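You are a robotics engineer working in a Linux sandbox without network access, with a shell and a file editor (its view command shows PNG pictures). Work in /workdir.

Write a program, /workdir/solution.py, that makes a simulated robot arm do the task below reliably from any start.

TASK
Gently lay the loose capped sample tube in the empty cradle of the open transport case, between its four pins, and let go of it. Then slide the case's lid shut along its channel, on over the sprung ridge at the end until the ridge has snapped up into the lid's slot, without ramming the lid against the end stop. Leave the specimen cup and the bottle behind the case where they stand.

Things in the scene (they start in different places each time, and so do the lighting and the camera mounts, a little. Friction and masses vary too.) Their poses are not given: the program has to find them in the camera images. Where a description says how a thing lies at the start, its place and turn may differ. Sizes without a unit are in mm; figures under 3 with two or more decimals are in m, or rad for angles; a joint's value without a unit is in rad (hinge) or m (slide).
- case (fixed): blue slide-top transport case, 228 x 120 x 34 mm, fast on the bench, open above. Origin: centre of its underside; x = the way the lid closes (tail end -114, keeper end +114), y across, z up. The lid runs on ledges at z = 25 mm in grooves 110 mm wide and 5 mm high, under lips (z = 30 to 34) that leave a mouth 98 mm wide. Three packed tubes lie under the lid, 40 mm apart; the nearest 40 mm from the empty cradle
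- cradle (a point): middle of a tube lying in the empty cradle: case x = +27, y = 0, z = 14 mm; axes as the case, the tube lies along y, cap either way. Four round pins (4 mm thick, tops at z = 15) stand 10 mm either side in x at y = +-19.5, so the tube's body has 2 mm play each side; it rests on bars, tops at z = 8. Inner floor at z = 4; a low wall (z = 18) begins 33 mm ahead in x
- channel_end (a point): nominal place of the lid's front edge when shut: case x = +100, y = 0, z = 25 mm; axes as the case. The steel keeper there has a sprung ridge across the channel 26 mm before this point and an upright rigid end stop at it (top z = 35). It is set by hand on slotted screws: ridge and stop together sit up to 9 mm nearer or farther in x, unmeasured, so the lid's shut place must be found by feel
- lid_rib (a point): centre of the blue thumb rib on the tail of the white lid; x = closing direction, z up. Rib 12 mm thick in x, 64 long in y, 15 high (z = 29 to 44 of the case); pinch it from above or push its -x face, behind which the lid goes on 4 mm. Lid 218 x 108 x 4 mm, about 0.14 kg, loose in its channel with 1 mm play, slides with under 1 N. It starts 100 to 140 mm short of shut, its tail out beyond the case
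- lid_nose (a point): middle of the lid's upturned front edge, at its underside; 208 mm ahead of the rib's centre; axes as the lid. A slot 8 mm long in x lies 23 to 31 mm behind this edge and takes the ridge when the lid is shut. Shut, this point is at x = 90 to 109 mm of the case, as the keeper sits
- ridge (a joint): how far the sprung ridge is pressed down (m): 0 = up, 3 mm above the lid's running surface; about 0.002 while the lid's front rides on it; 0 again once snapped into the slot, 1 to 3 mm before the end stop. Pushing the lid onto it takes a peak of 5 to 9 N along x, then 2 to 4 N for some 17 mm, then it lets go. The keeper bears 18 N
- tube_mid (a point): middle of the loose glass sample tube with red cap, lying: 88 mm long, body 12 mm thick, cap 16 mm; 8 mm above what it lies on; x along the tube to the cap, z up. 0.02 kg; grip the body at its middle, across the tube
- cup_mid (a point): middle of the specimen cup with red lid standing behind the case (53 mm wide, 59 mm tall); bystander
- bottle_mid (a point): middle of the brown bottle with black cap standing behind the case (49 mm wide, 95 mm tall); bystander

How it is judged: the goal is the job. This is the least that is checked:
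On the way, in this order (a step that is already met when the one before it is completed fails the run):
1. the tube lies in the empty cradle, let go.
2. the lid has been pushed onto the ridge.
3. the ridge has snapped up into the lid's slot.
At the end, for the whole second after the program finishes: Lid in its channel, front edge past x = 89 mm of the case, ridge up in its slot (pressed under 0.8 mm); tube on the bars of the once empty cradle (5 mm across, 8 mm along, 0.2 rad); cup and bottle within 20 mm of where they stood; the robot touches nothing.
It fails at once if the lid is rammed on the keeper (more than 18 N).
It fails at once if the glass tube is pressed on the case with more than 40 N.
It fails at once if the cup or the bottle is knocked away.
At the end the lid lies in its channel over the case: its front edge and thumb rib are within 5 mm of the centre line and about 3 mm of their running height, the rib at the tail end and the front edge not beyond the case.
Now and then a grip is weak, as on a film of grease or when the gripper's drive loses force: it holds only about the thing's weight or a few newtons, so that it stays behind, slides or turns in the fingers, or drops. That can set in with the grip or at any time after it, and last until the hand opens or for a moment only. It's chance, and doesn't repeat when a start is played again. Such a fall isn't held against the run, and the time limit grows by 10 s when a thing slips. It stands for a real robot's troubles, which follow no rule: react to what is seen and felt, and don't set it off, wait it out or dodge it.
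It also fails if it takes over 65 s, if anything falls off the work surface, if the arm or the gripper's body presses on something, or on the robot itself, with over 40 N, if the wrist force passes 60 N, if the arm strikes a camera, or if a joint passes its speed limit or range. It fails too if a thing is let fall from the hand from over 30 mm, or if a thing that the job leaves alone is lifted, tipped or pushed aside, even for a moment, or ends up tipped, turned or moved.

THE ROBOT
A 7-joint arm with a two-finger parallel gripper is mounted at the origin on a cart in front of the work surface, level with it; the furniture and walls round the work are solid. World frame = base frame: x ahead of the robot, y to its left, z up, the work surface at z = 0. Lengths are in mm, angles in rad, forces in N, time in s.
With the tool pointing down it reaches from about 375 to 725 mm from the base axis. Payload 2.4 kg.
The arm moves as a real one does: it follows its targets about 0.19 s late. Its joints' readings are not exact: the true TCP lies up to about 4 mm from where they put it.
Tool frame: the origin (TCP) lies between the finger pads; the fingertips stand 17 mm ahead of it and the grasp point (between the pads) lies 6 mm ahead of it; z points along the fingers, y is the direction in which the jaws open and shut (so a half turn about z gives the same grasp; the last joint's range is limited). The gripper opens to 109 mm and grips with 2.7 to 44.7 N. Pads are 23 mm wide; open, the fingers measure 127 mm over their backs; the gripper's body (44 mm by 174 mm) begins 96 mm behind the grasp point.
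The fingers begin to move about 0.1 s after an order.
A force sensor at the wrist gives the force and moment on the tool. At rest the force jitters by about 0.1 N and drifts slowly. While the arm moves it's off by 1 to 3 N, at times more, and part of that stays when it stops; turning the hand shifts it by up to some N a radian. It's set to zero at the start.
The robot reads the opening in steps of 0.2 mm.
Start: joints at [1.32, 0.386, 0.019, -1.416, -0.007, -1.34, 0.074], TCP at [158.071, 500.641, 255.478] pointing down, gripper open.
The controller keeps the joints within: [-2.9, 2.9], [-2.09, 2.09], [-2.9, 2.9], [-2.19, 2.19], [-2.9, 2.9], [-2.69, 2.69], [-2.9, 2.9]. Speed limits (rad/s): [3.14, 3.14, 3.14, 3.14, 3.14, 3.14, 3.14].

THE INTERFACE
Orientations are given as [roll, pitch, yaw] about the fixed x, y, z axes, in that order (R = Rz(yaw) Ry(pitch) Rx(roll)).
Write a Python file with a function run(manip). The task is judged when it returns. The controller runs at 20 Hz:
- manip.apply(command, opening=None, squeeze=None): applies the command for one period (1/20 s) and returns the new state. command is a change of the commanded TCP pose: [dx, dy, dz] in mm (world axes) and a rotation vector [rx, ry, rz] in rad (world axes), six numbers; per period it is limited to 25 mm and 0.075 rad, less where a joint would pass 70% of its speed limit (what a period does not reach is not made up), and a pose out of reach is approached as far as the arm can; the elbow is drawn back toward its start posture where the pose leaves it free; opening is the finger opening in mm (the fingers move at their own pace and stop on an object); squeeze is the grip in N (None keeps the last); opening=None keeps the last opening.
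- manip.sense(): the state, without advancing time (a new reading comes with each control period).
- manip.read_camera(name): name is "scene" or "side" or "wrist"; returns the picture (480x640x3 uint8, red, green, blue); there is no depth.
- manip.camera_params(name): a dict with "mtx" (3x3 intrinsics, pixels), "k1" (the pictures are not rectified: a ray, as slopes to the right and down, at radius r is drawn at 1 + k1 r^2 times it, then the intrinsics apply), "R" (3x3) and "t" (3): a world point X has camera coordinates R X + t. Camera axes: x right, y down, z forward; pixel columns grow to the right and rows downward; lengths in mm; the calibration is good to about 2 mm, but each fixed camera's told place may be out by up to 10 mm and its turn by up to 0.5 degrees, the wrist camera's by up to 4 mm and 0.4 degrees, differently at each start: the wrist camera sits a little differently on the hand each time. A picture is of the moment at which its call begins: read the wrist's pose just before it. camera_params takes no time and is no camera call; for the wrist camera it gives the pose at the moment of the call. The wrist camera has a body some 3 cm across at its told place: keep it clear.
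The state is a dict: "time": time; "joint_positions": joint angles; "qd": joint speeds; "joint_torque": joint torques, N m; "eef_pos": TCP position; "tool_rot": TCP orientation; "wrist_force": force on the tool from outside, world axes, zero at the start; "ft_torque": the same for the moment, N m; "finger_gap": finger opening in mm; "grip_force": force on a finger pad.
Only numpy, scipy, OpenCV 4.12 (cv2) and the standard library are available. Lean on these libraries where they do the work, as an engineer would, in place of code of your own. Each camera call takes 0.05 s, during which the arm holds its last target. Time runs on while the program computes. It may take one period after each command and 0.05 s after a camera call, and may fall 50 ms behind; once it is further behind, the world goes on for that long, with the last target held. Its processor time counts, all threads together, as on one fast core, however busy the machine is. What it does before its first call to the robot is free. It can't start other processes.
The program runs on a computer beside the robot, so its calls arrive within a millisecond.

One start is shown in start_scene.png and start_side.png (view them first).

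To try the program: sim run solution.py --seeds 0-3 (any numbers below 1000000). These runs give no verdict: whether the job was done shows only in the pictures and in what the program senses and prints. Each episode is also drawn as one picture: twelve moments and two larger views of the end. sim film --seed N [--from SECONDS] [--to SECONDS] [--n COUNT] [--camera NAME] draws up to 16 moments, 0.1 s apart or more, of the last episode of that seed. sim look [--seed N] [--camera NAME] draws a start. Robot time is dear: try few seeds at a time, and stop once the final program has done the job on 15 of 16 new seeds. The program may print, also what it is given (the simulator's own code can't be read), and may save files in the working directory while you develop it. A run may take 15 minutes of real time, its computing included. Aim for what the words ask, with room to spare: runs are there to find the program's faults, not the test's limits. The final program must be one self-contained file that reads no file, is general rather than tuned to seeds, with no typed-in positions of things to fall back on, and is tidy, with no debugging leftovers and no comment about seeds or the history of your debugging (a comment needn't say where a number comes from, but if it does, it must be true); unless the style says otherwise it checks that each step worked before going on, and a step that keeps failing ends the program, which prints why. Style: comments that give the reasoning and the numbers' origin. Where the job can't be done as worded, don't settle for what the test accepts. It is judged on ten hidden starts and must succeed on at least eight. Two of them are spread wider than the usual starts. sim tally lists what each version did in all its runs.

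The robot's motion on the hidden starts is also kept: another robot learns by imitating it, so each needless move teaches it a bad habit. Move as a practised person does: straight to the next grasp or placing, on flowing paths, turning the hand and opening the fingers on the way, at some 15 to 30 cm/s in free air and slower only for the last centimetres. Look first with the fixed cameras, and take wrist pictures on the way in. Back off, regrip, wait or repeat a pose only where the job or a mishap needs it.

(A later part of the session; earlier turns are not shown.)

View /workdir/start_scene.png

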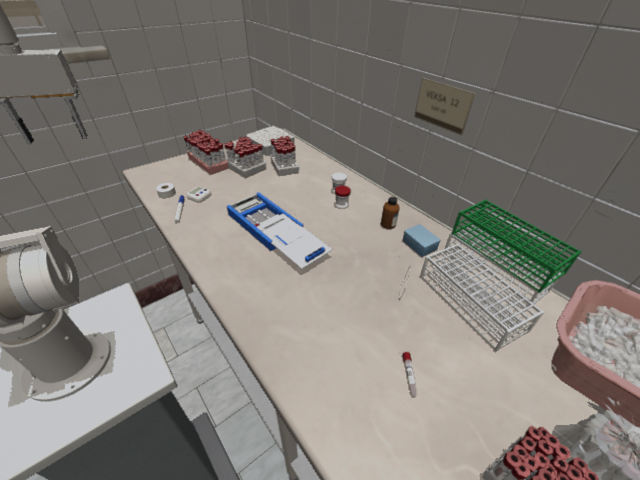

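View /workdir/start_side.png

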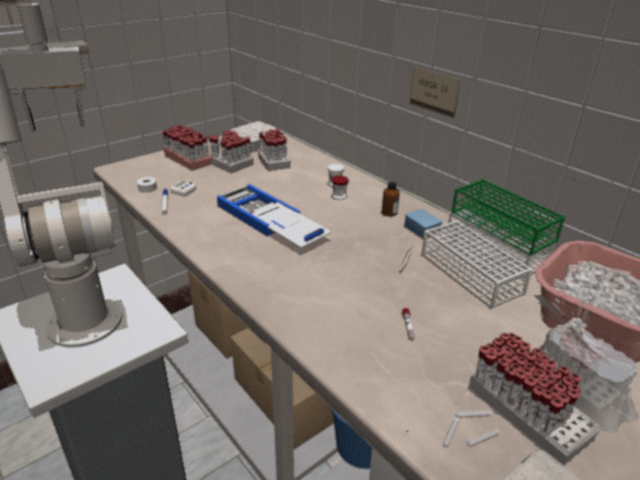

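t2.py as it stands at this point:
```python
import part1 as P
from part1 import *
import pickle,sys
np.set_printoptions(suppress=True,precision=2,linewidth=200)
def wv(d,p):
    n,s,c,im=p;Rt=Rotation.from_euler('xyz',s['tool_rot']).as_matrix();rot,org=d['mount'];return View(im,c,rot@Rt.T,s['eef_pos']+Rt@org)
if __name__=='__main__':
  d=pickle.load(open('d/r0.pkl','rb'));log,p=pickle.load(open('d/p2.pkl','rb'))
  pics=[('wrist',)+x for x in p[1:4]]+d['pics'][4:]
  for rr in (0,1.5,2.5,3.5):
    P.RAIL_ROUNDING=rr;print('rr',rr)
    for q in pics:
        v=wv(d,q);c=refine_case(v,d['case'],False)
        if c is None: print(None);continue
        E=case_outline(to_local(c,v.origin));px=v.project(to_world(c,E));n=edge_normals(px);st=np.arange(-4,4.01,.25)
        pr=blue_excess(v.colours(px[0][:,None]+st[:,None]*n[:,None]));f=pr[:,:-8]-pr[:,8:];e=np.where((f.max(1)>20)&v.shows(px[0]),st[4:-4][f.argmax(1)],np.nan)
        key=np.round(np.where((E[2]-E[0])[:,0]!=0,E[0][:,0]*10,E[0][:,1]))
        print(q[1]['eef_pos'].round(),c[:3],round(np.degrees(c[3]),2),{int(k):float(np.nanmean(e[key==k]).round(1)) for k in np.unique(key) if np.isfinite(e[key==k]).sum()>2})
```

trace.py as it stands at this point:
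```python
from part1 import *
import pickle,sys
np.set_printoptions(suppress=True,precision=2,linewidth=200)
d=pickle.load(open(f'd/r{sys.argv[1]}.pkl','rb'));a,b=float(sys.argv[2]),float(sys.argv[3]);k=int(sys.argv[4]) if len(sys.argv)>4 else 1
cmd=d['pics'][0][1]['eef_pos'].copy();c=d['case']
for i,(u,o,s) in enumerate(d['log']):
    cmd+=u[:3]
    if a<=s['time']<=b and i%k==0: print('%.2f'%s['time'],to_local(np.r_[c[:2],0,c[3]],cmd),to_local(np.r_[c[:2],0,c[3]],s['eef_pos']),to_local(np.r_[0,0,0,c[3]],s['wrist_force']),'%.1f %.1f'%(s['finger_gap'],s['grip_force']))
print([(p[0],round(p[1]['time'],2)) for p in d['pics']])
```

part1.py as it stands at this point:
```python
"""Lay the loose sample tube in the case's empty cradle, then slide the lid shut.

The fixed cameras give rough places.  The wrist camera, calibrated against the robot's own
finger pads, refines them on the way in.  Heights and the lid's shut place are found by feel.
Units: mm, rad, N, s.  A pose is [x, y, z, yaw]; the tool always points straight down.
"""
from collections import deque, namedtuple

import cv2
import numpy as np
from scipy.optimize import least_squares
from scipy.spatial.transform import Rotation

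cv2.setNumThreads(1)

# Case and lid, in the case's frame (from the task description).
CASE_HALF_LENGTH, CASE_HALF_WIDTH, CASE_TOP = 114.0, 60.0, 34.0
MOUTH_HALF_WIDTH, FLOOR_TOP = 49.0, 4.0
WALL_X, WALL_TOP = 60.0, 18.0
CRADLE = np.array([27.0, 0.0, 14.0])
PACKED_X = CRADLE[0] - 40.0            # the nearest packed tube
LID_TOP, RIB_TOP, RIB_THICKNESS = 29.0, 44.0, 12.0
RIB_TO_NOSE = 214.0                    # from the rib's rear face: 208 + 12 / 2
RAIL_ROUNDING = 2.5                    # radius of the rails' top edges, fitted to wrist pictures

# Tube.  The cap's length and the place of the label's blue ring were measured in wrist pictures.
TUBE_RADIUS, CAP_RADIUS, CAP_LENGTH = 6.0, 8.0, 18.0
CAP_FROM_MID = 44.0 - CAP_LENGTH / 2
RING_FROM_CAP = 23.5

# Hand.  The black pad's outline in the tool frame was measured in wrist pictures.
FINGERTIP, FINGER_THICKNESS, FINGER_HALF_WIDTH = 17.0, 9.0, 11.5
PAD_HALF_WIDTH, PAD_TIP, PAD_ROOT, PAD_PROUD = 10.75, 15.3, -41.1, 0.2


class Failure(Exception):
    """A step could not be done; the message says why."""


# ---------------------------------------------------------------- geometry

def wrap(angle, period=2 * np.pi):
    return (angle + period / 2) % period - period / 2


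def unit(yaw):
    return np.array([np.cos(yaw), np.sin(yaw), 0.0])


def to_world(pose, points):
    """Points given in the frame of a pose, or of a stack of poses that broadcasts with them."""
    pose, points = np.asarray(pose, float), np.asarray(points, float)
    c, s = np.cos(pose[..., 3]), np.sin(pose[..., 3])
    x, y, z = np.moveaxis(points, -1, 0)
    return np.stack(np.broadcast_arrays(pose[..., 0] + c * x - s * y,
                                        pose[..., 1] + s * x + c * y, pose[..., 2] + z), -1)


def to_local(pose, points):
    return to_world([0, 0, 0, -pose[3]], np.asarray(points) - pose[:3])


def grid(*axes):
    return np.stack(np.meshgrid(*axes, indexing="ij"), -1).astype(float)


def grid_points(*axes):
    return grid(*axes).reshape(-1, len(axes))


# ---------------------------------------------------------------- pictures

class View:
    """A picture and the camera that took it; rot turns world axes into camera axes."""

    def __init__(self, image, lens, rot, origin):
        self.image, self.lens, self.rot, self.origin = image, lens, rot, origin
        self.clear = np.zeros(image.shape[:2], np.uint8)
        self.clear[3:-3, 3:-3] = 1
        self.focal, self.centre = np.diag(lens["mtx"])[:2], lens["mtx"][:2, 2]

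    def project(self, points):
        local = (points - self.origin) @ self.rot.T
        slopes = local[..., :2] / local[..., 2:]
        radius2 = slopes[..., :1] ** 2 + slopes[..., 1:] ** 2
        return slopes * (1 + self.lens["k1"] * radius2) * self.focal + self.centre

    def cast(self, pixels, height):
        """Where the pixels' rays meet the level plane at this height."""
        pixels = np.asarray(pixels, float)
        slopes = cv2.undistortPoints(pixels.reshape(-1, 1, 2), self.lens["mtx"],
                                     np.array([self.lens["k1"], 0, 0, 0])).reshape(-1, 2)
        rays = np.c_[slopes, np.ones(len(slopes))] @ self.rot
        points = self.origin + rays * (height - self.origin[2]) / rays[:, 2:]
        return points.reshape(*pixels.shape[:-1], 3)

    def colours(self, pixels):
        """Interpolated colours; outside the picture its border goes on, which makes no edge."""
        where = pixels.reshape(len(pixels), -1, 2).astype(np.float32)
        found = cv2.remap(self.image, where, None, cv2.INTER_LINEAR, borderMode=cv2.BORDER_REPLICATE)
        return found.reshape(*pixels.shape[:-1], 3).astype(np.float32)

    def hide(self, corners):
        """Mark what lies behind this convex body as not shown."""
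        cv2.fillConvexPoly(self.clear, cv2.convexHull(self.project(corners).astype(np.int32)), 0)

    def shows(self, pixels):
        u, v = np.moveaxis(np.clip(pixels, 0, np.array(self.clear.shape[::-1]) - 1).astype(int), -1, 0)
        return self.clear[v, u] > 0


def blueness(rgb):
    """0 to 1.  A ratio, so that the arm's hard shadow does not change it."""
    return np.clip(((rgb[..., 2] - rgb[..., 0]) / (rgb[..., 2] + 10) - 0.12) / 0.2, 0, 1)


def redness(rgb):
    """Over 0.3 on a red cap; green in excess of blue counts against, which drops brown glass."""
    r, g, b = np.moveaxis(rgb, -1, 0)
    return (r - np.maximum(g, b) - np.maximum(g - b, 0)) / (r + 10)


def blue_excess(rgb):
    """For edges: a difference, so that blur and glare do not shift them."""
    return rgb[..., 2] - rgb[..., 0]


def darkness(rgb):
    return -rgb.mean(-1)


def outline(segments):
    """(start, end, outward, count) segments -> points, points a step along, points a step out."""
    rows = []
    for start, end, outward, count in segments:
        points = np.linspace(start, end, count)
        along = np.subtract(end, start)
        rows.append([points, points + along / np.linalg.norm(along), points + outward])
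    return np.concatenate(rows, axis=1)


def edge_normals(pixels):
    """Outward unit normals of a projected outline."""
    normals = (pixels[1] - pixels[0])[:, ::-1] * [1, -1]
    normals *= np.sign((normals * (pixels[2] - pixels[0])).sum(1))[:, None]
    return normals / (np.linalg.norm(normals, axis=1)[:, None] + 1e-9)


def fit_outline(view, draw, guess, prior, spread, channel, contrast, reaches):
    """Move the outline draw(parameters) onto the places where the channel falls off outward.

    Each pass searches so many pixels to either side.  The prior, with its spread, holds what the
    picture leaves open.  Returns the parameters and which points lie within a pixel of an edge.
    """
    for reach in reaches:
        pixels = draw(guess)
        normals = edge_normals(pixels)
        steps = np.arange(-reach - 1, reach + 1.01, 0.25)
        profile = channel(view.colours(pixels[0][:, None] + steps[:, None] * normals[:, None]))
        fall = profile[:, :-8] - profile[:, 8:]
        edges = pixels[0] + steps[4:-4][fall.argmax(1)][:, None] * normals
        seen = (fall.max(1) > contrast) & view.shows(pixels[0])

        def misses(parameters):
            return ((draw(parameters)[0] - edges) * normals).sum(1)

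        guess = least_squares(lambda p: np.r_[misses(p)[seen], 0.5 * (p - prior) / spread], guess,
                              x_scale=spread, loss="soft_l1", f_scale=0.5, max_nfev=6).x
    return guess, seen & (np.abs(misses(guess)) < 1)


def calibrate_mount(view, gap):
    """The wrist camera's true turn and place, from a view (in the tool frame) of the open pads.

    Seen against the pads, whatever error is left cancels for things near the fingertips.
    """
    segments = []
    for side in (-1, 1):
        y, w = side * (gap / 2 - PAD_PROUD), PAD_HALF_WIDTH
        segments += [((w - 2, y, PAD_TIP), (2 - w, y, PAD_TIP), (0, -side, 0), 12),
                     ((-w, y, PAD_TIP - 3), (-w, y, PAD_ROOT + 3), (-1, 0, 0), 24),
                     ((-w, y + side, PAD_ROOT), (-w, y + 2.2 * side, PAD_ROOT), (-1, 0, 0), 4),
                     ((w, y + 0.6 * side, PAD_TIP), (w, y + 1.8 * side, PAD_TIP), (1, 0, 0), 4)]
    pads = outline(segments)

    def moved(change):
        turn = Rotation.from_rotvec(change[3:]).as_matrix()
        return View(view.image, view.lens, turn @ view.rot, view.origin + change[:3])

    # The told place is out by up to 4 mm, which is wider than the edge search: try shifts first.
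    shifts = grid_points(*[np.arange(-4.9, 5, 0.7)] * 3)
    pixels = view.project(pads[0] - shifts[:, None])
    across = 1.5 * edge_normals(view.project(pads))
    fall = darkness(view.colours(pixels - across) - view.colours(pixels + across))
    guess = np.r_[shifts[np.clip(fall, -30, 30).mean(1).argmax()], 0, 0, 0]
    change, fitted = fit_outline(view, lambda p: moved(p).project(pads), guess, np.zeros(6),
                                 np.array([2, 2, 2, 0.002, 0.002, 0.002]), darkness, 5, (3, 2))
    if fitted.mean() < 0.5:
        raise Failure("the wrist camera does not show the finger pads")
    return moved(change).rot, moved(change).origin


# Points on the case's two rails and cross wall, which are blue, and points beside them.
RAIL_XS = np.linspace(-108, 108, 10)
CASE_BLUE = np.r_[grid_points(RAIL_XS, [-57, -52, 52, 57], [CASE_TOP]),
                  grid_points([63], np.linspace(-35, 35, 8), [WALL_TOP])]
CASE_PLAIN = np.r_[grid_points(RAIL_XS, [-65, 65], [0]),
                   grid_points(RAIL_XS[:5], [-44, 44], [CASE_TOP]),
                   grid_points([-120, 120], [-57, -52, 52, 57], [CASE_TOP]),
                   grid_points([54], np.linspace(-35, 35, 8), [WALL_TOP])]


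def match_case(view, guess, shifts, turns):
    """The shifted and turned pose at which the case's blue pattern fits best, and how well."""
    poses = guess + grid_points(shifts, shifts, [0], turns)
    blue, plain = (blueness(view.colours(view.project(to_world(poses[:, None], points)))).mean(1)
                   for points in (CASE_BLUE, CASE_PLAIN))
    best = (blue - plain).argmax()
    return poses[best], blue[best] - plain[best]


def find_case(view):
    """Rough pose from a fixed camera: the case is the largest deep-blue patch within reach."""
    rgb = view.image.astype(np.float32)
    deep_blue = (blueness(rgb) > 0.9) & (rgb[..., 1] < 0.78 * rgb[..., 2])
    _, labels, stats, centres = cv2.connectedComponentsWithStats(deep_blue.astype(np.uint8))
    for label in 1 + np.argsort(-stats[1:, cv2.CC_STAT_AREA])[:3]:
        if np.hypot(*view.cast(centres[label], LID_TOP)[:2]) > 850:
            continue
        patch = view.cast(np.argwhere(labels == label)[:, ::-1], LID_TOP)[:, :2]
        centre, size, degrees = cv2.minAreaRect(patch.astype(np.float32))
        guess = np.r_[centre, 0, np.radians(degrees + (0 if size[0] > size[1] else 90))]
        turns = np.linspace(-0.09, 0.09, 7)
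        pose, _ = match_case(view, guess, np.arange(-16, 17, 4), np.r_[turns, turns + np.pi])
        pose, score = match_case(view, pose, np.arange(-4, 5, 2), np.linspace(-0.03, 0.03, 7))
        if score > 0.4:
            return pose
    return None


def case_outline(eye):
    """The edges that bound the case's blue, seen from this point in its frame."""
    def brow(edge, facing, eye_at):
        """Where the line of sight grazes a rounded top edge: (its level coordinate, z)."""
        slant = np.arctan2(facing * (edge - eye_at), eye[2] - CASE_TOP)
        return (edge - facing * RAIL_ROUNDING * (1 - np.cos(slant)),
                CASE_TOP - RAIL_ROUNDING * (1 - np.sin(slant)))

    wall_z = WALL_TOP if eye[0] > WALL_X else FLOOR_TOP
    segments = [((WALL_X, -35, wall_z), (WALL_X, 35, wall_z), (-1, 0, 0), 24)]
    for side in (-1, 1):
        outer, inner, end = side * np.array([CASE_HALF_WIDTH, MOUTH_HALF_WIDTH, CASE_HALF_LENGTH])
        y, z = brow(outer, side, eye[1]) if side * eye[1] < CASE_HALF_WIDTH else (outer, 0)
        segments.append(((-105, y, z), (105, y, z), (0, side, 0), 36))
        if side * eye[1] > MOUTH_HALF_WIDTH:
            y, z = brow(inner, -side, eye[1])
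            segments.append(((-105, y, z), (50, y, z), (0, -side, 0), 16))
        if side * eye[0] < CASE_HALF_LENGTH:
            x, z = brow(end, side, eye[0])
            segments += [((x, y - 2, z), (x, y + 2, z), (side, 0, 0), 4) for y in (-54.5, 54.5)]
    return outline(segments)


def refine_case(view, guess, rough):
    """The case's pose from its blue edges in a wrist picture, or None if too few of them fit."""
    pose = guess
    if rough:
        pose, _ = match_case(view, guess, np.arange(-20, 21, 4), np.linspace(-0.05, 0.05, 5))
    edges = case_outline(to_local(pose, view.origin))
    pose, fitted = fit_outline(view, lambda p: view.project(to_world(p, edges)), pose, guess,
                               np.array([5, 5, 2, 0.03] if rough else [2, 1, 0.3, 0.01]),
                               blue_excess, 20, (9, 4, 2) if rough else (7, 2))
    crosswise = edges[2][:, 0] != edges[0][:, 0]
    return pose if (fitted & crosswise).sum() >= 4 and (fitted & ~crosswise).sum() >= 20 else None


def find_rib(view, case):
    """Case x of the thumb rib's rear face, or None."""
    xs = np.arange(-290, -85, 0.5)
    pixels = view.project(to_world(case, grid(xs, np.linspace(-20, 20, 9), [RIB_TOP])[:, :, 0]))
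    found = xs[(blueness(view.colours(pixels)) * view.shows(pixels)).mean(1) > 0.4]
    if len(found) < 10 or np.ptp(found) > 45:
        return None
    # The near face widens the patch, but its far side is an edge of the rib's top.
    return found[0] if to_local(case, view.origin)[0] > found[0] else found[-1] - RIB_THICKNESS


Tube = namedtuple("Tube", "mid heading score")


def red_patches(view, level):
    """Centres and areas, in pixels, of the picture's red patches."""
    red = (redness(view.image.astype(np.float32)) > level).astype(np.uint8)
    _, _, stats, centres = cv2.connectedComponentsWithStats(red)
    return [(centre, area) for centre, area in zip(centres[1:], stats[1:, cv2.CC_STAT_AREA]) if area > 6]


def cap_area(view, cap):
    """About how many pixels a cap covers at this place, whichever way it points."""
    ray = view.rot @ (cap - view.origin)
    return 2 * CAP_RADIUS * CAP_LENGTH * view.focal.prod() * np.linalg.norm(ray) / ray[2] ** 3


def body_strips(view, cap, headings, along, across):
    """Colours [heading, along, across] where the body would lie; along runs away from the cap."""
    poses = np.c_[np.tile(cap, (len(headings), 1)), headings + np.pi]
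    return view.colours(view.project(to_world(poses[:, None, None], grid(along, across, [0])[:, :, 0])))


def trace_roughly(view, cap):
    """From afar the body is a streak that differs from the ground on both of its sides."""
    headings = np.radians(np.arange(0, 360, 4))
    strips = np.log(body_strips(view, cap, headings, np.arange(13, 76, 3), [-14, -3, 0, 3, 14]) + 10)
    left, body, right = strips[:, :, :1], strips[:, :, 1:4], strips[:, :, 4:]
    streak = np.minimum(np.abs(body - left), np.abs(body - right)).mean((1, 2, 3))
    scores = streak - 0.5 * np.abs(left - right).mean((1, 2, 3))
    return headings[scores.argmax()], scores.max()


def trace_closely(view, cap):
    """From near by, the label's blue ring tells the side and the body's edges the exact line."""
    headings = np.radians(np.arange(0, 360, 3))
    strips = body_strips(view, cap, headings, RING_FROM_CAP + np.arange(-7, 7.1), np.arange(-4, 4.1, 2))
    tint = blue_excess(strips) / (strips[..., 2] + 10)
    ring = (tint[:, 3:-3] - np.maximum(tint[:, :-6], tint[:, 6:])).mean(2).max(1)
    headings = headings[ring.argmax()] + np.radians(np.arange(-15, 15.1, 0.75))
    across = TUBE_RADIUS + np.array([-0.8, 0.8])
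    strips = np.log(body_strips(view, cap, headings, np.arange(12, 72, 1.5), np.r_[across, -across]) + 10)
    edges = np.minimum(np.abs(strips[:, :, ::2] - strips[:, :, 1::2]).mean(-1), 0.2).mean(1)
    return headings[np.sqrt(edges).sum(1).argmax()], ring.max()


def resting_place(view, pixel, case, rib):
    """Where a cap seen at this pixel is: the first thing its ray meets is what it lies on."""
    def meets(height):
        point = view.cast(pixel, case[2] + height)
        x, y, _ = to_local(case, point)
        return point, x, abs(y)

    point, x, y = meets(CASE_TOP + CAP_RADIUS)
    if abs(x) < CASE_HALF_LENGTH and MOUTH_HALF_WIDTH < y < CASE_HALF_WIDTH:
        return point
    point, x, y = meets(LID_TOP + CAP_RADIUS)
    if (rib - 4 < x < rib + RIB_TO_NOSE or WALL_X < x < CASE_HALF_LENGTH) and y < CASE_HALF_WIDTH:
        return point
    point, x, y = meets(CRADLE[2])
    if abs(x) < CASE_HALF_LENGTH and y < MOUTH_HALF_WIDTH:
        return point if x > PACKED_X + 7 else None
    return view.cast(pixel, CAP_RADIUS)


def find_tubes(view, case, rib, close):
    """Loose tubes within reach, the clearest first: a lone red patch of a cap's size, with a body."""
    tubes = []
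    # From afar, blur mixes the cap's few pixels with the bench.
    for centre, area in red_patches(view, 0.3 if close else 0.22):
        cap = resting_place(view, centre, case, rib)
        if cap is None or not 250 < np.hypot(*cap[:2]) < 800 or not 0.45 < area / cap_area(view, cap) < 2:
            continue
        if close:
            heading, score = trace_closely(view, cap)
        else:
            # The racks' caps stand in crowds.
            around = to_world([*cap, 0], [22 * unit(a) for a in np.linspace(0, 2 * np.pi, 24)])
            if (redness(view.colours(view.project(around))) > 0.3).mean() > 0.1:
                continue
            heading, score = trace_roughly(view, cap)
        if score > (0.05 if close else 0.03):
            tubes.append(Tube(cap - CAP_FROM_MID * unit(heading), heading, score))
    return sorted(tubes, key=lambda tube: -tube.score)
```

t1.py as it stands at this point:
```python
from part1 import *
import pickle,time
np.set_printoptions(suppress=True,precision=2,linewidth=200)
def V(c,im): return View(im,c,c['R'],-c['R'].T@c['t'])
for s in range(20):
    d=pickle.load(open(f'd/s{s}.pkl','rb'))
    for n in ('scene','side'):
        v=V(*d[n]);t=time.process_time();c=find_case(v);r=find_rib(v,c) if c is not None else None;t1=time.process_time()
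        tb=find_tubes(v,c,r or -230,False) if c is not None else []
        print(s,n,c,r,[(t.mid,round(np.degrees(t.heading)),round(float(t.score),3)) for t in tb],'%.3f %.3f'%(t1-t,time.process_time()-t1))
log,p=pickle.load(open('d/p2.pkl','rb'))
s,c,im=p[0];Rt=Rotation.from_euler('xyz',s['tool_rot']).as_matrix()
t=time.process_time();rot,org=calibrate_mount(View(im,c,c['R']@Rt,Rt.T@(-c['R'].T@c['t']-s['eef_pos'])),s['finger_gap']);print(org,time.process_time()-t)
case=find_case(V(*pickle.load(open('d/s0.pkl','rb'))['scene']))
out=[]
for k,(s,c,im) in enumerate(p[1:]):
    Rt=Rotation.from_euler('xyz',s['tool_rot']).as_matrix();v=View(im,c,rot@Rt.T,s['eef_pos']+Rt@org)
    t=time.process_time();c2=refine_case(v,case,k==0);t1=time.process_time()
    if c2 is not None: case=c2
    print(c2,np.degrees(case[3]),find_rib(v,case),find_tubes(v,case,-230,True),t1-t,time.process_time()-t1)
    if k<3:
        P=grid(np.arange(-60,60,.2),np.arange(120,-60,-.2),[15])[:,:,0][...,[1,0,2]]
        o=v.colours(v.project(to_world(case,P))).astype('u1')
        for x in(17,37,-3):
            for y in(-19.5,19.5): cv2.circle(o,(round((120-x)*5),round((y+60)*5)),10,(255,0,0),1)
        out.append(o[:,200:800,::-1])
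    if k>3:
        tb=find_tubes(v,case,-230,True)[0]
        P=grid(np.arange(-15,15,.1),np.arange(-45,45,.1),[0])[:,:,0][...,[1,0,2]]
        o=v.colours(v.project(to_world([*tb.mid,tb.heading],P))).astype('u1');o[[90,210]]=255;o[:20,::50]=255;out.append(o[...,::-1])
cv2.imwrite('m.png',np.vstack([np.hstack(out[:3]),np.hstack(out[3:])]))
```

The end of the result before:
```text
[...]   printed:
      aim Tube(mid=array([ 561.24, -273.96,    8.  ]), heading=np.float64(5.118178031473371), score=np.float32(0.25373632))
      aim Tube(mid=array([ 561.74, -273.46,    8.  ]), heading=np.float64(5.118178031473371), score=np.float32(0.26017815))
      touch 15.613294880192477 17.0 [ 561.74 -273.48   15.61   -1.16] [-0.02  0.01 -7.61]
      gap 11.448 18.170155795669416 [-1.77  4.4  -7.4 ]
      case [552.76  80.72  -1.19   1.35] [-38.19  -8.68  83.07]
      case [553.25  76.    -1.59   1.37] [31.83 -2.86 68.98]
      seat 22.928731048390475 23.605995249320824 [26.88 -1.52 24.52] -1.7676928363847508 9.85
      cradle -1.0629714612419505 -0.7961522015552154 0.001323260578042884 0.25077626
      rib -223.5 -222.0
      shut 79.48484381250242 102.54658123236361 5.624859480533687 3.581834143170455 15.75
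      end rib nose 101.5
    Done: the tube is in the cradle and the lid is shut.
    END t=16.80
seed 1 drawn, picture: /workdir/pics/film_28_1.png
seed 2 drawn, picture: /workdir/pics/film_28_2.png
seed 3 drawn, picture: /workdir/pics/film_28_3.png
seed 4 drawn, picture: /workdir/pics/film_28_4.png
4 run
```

```bash
cd /workdir; cat > ov.py <<'E'
from t2 import *
o=[]
for a in sys.argv[1:]:
    s,i=a.split(':');d=pickle.load(open(f'd/r{s}.pkl','rb'));q=d['pics'][int(i)];v=wv(d,q)
    im=cv2.resize(q[3][100:,80:,::-1],None,fx=1.7,fy=1.7,interpolation=2);c=d['case']
    E=case_outline(to_local(c,v.origin))[0];E=np.r_[E,grid_points([17,37],[-19.5,19.5],[15])]
    for u in v.project(to_world(c,E)): cv2.circle(im,tuple(np.round((u-[80,100]+.5)*1.7-.5).astype(int)),1,(0,255,255),-1)
    cv2.putText(im,a+' t=%.2f'%q[1]['time'],(5,20),0,.7,(0,255,255),2);o.append(im)
while len(o)%2:o.append(o[0]*0)
cv2.imwrite('m.png',np.vstack([np.hstack(o[i:i+2]) for i in range(0,len(o),2)]))
E
python3 ov.py 2:4 2:5 2:6 4:4 4:5 3:6; python3 trace.py 4 4.6 7.2
```

View /workdir/m.png

```text
4.60 [-341.7   -75.48   40.78] [-340.8   -76.79   49.4 ] [ 2.95 -1.19 -0.  ] 30.1 0.0
4.65 [-341.52  -75.6    35.78] [-341.09  -76.96   47.78] [ 2.91 -1.77  0.36] 30.1 0.0
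4.70 [-341.43  -75.66   30.78] [-341.2   -77.06   45.25] [ 2.63 -1.55  0.52] 30.1 0.0
4.75 [-341.41  -75.67   26.93] [-341.18  -77.09   41.76] [ 2.49 -1.86  0.84] 30.1 0.0
4.80 [-341.41  -75.67   24.43] [-341.08  -77.04   37.66] [ 2.31 -1.7   0.67] 30.1 0.0
4.85 [-341.41  -75.67   22.8 ] [-340.97  -76.91   33.54] [ 3.11 -1.64  0.65] 30.1 0.0
4.90 [-341.41  -75.67   21.75] [-340.92  -76.8    29.94] [ 3.07 -1.87 -0.33] 30.1 0.0
4.95 [-341.41  -75.67   21.06] [-340.93  -76.74   27.08] [ 2.96 -0.9  -0.13] 30.1 0.0
5.00 [-341.41  -75.67   20.46] [-340.96  -76.76   24.96] [ 3.09 -1.33 -0.19] 30.1 0.0
5.05 [-341.41  -75.67   19.86] [-341.    -76.8    23.43] [ 3.17 -1.43 -0.35] 30.1 0.0
5.10 [-341.41  -75.67   19.26] [-341.04  -76.86   22.31] [ 3.29 -1.3  -0.23] 30.1 0.0
5.15 [-341.41  -75.67   18.66] [-341.06  -76.92   21.43] [ 3.39 -1.08 -0.1 ] 30.1 0.0
5.20 [-341.41  -75.67   18.06] [-341.07  -76.95   20.68] [ 2.84 -1.43 -0.  ] 30.1 0.0
5.25 [-341.41  -75.67   17.46] [-341.06  -76.98   20.  ] [ 2.83 -1.54  0.02] 30.1 0.0
5.30 [-341.41  -75.67   16.86] [-341.05  -76.98   19.32] [ 2.88 -1.43  0.3 ] 30.1 0.0
5.35 [-341.41  -75.67   16.26] [-341.04  -76.97   18.66] [ 2.59 -1.29  0.05] 30.1 0.0
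5.40 [-341.41  -75.67   15.66] [-341.02  -76.96   18.02] [ 3.01 -1.26  0.06] 30.1 0.0
5.45 [-341.41  -75.67   15.06] [-341.02  -76.96   17.39] [ 2.96 -1.22 -0.19] 30.1 0.0
5.50 [-341.41  -75.67   14.46] [-341.01  -76.95   16.78] [ 2.83 -1.51  0.23] 30.1 0.0
5.55 [-341.41  -75.67   13.86] [-341.    -76.95   16.19] [ 2.82 -1.33  0.15] 30.1 0.0
5.60 [-341.41  -75.67   13.26] [-341.    -76.95   15.61] [ 3.51 -1.58  2.5 ] 30.1 1.8
5.65 [-341.41  -75.67   16.6 ] [-340.99  -76.96   15.55] [ 3.98 -0.42  7.82] 30.1 4.1
5.70 [-341.41  -75.67   16.6 ] [-340.95  -76.97   15.48] [ 3.6   0.63 11.82] 30.1 5.8
5.75 [-341.41  -75.67   16.6 ] [-340.9   -76.98   15.47] [3.46 0.81 9.83] 30.1 4.9
5.80 [-341.41  -75.67   16.6 ] [-340.85  -76.98   15.47] [3.09 0.45 8.37] 30.1 4.3
5.85 [-341.41  -75.67   16.6 ] [-340.87  -76.99   15.48] [3.09 0.27 7.77] 30.1 3.9
5.90 [-341.41  -75.67   16.6 ] [-341.71  -75.79   15.41] [2.04 2.77 8.12] 26.9 3.9
5.95 [-341.41  -75.67   16.6 ] [-342.92  -74.92   15.4 ] [2.71 2.9  8.76] 21.0 4.5
6.00 [-341.41  -75.67   16.6 ] [-344.54  -74.15   15.4 ] [2.76 3.16 8.29] 14.2 4.3
6.05 [-341.41  -75.67   16.6 ] [-344.94  -74.32   15.4 ] [2.31 1.52 7.19] 11.4 18.2
6.10 [-341.41  -75.67   16.69] [-344.95  -74.32   15.41] [2.73 1.59 7.  ] 11.4 18.1
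6.15 [-341.41  -75.67   17.36] [-344.95  -74.33   15.41] [2.61 1.46 6.85] 11.4 18.0
6.20 [-341.41  -75.67   19.09] [-344.95  -74.33   15.41] [2.47 1.27 6.19] 11.4 17.6
6.25 [-341.41  -75.67   22.19] [-344.94  -74.34   15.43] [1.9  1.04 3.62] 11.4 16.6
6.30 [-341.41  -75.67   26.81] [-344.13  -75.06   15.54] [ 1.   -0.66 -0.05] 11.4 15.0
6.35 [-341.3   -75.65   32.84] [-341.95  -76.46   16.57] [ 1.74 -0.71 -0.79] 11.4 15.0
6.40 [-340.53  -75.47   39.97] [-340.23  -75.9    19.19] [ 2.46 -1.79 -0.65] 11.4 15.0
6.45 [-338.51  -75.     47.74] [-338.56  -74.44   23.37] [ 3.11 -0.11 -1.14] 11.4 15.0
6.50 [-334.78  -74.14   55.57] [-337.59  -75.08   29.12] [ 3.17 -1.15 -0.92] 11.4 15.0
6.55 [-329.02  -72.81   62.91] [-336.78  -75.96   36.07] [ 3.07 -2.12 -0.34] 11.4 15.0
6.60 [-321.13  -70.99   69.24] [-336.23  -76.44   43.61] [ 2.75 -2.19 -0.33] 11.4 15.0
6.65 [-311.23  -68.7    74.21] [-335.11  -75.18   51.35] [ 2.53 -1.47 -0.33] 11.4 15.0
6.70 [-299.61  -66.02   77.68] [-333.74  -73.92   59.32] [ 0.65 -1.38 -0.3 ] 11.4 15.0
6.75 [-286.73  -63.05   79.71] [-326.88  -73.78   66.06] [ 1.16 -1.6   0.6 ] 11.4 15.0
6.80 [-273.2   -59.93   80.6 ] [-315.99  -71.86   71.11] [ 2.91 -0.5  -0.58] 11.4 15.0
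6.85 [-259.56  -56.78   80.78] [-304.54  -69.48   74.91] [ 2.49 -1.34 -0.31] 11.4 15.0
6.90 [-245.92  -53.63   80.78] [-292.02  -66.36   77.57] [ 3.29 -1.84  0.38] 11.4 15.0
6.95 [-232.28  -50.48   80.78] [-278.92  -63.24   79.33] [ 3.66 -1.74  1.22] 11.4 15.0
7.00 [-218.64  -47.33   80.78] [-265.56  -60.1    80.4 ] [ 2.51 -1.86  0.24] 11.4 15.0
7.05 [-205.    -44.18   80.78] [-252.05  -56.91   81.02] [ 2.76 -1.37  0.27] 11.4 15.0
7.10 [-191.36  -41.03   80.78] [-238.46  -53.65   81.37] [ 2.32 -0.56 -0.62] 11.4 15.0
7.15 [-177.71  -37.89   80.78] [-224.85  -50.46   81.56] [ 1.68 -1.33 -0.58] 11.4 15.0
7.20 [-164.07  -34.74   80.78] [-211.23  -47.33   81.68] [ 2.22 -0.42 -0.43] 11.4 15.0
[('wrist', 0.0), ('scene', 0.05), ('wrist', 3.85), ('wrist', 4.45), ('wrist', 7.85), ('wrist', 8.6), ('wrist', 10.75), ('wrist', 11.8), ('wrist', 16.75), ('wrist', 16.8)]
```

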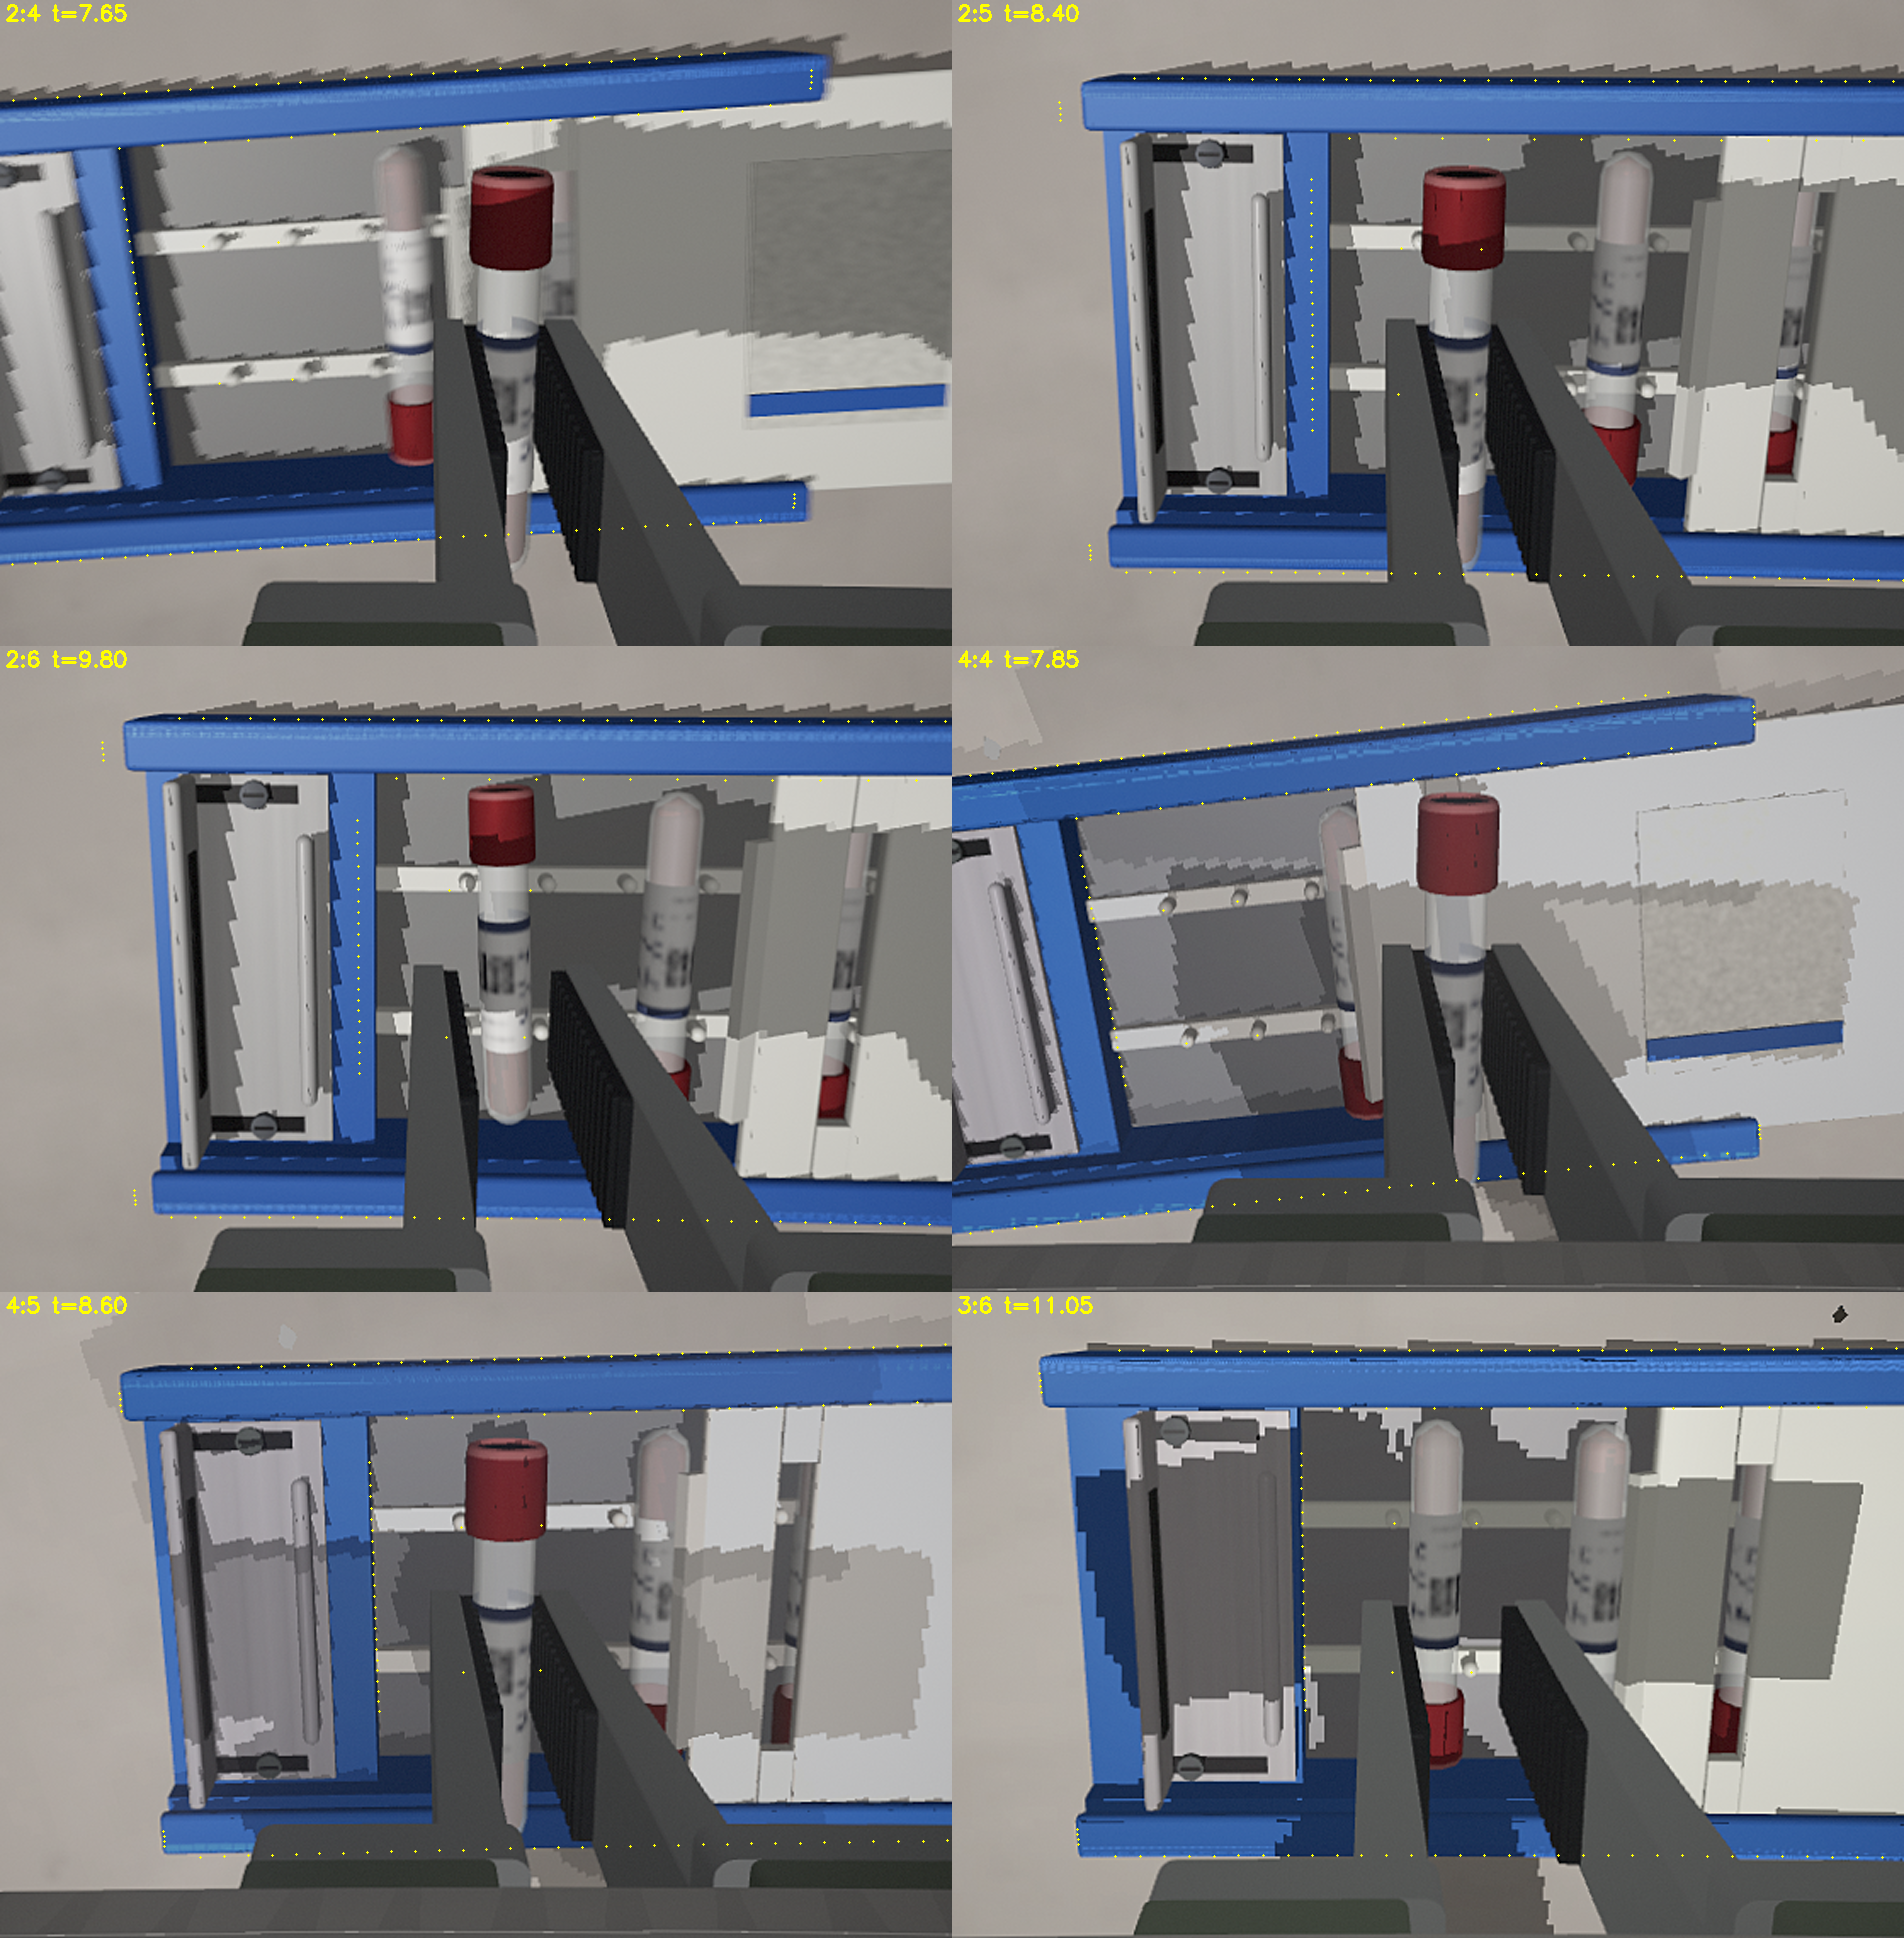

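```bash
cd /workdir; python3 - <<'E'
s=open('part1.py').read()
a=s.index("def blue_excess");b=s.index("def darkness")
s=s[:a]+s[b:]
s=s.replace('''def blueness(rgb):
    """0 to 1.  A ratio, so that the arm's hard shadow does not change it."""
    return np.clip(((rgb[..., 2] - rgb[..., 0]) / (rgb[..., 2] + 10) - 0.12) / 0.2, 0, 1)
''','''def blue_tint(rgb):
    """About 0 on grey and 0.6 on the case.  A ratio, so that the arm's hard shadow hardly changes it."""
    return (rgb[..., 2] - rgb[..., 0]) / (rgb[..., 2] + 10)


def blueness(rgb):
    """0 for no and 1 for yes, even under glare, which may halve the tint."""
    return np.clip((blue_tint(rgb) - 0.12) / 0.2, 0, 1)
''')
s=s.replace("    tint = blue_excess(strips) / (strips[..., 2] + 10)\n","    tint = blue_tint(strips)\n")
s=s.replace("(side, 0, 0), 4) for y in (-54.5, 54.5)]","(side, 0, 0), 8) for y in (-54.5, 54.5)]").replace("(-1, 0, 0), 24)]\n    for side","(-1, 0, 0), 16)]\n    for side")
a=s.index("def refine_case");b=s.index("def find_rib")
s=s[:a]+'''def refine_case(view, guess, rough):
    """The case's pose from its blue edges in a wrist picture, or None if too few of them fit."""
    pose, spread = guess, np.array([3, 2, 0.4, 0.02])
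    if rough:
        pose, _ = match_case(view, guess, np.arange(-24, 25, 4), np.linspace(-0.06, 0.06, 5))
        spread = np.array([10, 10, 2, 0.05])
    edges = case_outline(to_local(pose, view.origin))
    pose, fitted = fit_outline(view, lambda p: view.project(to_world(p, edges)), pose, guess, spread,
                               blue_tint, 0.1, (12, 5, 2))
    crosswise = edges[2][:, 0] != edges[0][:, 0]
    return pose if (fitted & crosswise).sum() >= 8 and (fitted & ~crosswise).sum() >= 24 else None


'''+s[b:]
a=s.index("        turns = np.linspace(-0.09");b=s.index("def case_outline")
s=s[:a]+'''        # Either end may be the tail: the right one has the better fit and the rib behind it.
        fits = [match_case(view, guess + [0, 0, 0, flip], np.arange(-16, 17, 4), np.linspace(-0.09, 0.09, 7))
                for flip in (0, np.pi)]
        for pose, _ in sorted(fits, key=lambda fit: -fit[1]):
            pose, score = match_case(view, pose, np.arange(-4, 5, 2), np.linspace(-0.03, 0.03, 7))
            rib = find_rib(view, pose)
            if score > 0.35 and rib is not None:
                return pose, rib
    return None, None


'''+s[b:]
s=s.replace('"""Rough pose from a fixed camera: the case is the largest deep-blue patch within reach."""','"""Rough (pose, rib) from a fixed camera: the case is the largest deep-blue patch within reach."""')
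open('part1.py','w').write(s)
E
cat > t3.py <<'E'
from t2 import *
def V(c,im): return View(im,c,c['R'],-c['R'].T@c['t'])
def wv2(d,q):
    v=wv(d,q);s=q[1];tool=Rotation.from_euler('xyz',s['tool_rot'])
    for side in (-1,1):
        for inner, outer, zs in ((0, 13, [-75, 18]), (-3, 36, [-90, -71])):
            v.hide(s['eef_pos']+tool.apply(grid_points([-12,13],side*(s['finger_gap']/2+np.array([inner,outer])),zs)))
    return v
if __name__=='__main__':
  for s in sys.argv[1:]:
    d=pickle.load(open(f'd/r{s}.pkl','rb'));c0,rib=find_case(V(*d['pics'][1][2:]));print(s,c0,rib)
    for q in d['pics'][2:]:
        if q[0]!='wrist' or np.linalg.norm(q[1]['eef_pos'][:2]-c0[:2])>200: continue
        v=wv2(d,q);c=refine_case(v,c0,True);c2=refine_case(v,d['case'],False)
        f=lambda c: None if c is None else np.r_[to_local(d['case'],c[:3])[:2],c[2],np.degrees(c[3]-d['case'][3])]
        print('  ',to_local(d['case'],q[1]['eef_pos']).round(),f(c),f(c2))
E
python3 t3.py 0 1 2 3 4;  python3 -c "
from t3 import *
for s in range(20):
    d=pickle.load(open(f'd/s{s}.pkl','rb'));print([find_case(V(*d[n])) for n in ('scene','side')])"
```

```text
0 [503.44  53.06   0.     1.34] -233.5
   [-96. -46.  83.] [-0.61  1.26 -0.77 -0.04] [-0.26  1.47 -1.46 -0.08]
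   [28.  1. 61.] [-0.53 -0.14 -0.04  0.04] [-0.07 -0.03 -1.41 -0.02]
   [27. -0. 26.] [ 0.2  -0.35 -1.29 -0.06] [ 0.32 -0.14 -1.84  0.04]
   [27. -0. 58.] [-0.13 -0.14 -1.13 -0.01] [-0.11 -0.13 -1.19 -0.01]
   [-147.   -2.   82.] None None
   [-105.   -1.   88.] None [ 0.76  1.52 -1.31  0.  ]
   [-105.   -1.   92.] None [ 0.73  1.54 -1.4  -0.01]
1 [480.93 228.31   0.     1.82] -224.0
   [-43.  -3.  85.] [-0.    0.88 -1.66  0.05] [ 0.01  0.87 -1.69  0.04]
   [28. -1. 69.] [-0.14 -0.1  -0.02 -0.08] [-0.03  0.02 -1.62 -0.04]
   [27. -1. 72.] [-0.08 -0.04 -1.22 -0.05] [-0.05 -0.02 -1.38 -0.06]
   [-147.   -2.   83.] None None
   [-147.   -0.   92.] None None
   [-147.    0.   92.] None None
2 [512.83  11.83   0.     1.39] -231.5
   [-36.  -1.  83.] [-3.13  0.03 -1.8   0.08] [-3.1   0.03 -1.77  0.08]
   [27. -2. 69.] [-4.96 -1.06 -0.07 -0.06] None
   [27. -1. 67.] [-4.8  -1.03 -0.77 -0.08] None
   [27. -0. 82.] [-4.99 -1.01 -0.97 -0.1 ] None
   [27. -0. 82.] [-5.01 -1.   -1.06 -0.1 ] None
   [21. -1. 59.] None None
   [22.  0. 44.] [-4.51 -1.19  0.02 -0.32] None
   [29. -1. 70.] [-4.82 -0.89 -1.89 -0.04] None
   [27.  0. 69.] [-4.86 -1.02 -0.68 -0.06] [-4.84 -1.02 -0.8  -0.07]
   [-147.   -1.   83.] None None
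   [-147.   -0.   92.] None None
   [-147.    0.   92.] None None
3 [445.92  75.6    0.     1.64] -218.0
   [-37.  -7.  83.] [-0.15  0.77 -0.97 -0.04] [ 0.2   0.83 -1.05  0.01]
   [28. -1. 69.] [-0.08 -0.03 -1.03 -0.03] [-0.06 -0.02 -1.13 -0.03]
   [26. -0. 67.] [-0.04 -0.07 -0.85 -0.08] [-0.03 -0.06 -1.03 -0.08]
   [-147.   -1.   84.] None None
   [-151.    0.   91.] None None
   [-151.    0.   92.] None None
4 [544.92  71.49   0.     1.41] -222.0
   [-34.  -6.  83.] [-0.1   0.48 -1.61 -0.43] [ 0.05  0.47 -1.62 -0.42]
   [32. -3. 69.] [ 0.14 -0.18 -0.01 -0.35] [ 0.11 -0.15 -1.78 -0.4 ]
   [27. -2. 72.] [ 0.06 -0.02 -1.31 -0.42] [ 0.06  0.01 -1.57 -0.46]
   [-147.   -1.   83.] None None
   [-142.    0.   91.] None None
   [-142.    0.   92.] None None
[(array([503.44,  53.06,   0.  ,   1.34]), np.float64(-233.5)), (array([484.22,  29.92,   0.  ,   1.4 ]), np.float64(-218.0))]
[(array([480.93, 228.31,   0.  ,   1.82]), np.float64(-224.0)), (array([473.71, 209.29,   0.  ,   1.86]), np.float64(-220.0))]
[(array([512.83,  11.83,   0.  ,   1.39]), np.float64(-231.5)), (array([530.24,  16.13,   0.  ,   1.34]), np.float64(-231.0))]
[(array([445.92,  75.6 ,   0.  ,   1.64]), np.float64(-218.0)), (array([447.23,  67.55,   0.  ,   1.67]), np.float64(-218.5))]
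[(array([544.82,  71.49,   0.  ,   1.41]), np.float64(-222.0)), (array([539.93,  56.68,   0.  ,   1.42]), np.float64(-218.5))]
[(array([506.08, 202.16,   0.  ,   1.52]), np.float64(-233.5)), (array([508.78, 216.37,   0.  ,   1.52]), np.float64(-238.5))]
[(array([626.58, 168.72,   0.  ,   1.56]), np.float64(-227.0)), (array([639.04, 181.7 ,   0.  ,   1.5 ]), np.float64(-237.5))]
[(array([619.21, 177.07,   0.  ,   1.46]), np.float64(-222.0)), (array([618.55, 198.16,   0.  ,   1.44]), np.float64(-235.5))]
[(array([639.55, 211.44,   0.  ,   1.75]), np.float64(-238.0)), (array([627.56, 193.24,   0.  ,   1.76]), np.float64(-237.5))]
[(array([454.82, 187.69,   0.  ,   1.75]), np.float64(-241.0)), (array([445.01, 184.93,   0.  ,   1.72]), np.float64(-246.5))]
[(array([587.68,  45.81,   0.  ,   1.43]), np.float64(-235.0)), (array([581.7 ,  56.32,   0.  ,   1.4 ]), np.float64(-242.5))]
[(array([482.54, 181.02,   0.  ,   1.35]), np.float64(-209.0)), (array([503.66, 199.97,   0.  ,   1.32]), np.float64(-212.0))]
[(array([613.05, 207.74,   0.  ,   1.41]), np.float64(-230.0)), (array([601.84, 222.15,   0.  ,   1.43]), np.float64(-230.5))]
[(array([549.04,  53.03,   0.  ,   1.49]), np.float64(-219.5)), (array([547.05,  55.05,   0.  ,   1.45]), np.float64(-227.0))]
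[(array([631.28, 136.65,   0.  ,   1.79]), np.float64(-234.5)), (array([624.34, 127.64,   0.  ,   1.76]), np.float64(-240.0))]
[(array([557.44,  92.39,   0.  ,   1.34]), np.float64(-228.0)), (array([547.91,  83.56,   0.  ,   1.37]), np.float64(-219.5))]
[(array([570.89, 125.27,   0.  ,   1.52]), np.float64(-235.5)), (array([570.28, 120.1 ,   0.  ,   1.55]), np.float64(-235.0))]
[(array([571.59, 112.89,   0.  ,   1.48]), np.float64(-219.0)), (array([557.67, 106.05,   0.  ,   1.5 ]), np.float64(-228.0))]
[(array([459.57,  56.35,   0.  ,   1.36]), np.float64(-230.5)), (array([457.97,  71.46,   0.  ,   1.33]), np.float64(-230.5))]
[(array([434.5 ,  43.91,   0.  ,   1.38]), np.float64(-228.0)), (array([443.58,  43.02,   0.  ,   1.38]), np.float64(-227.5))]
```

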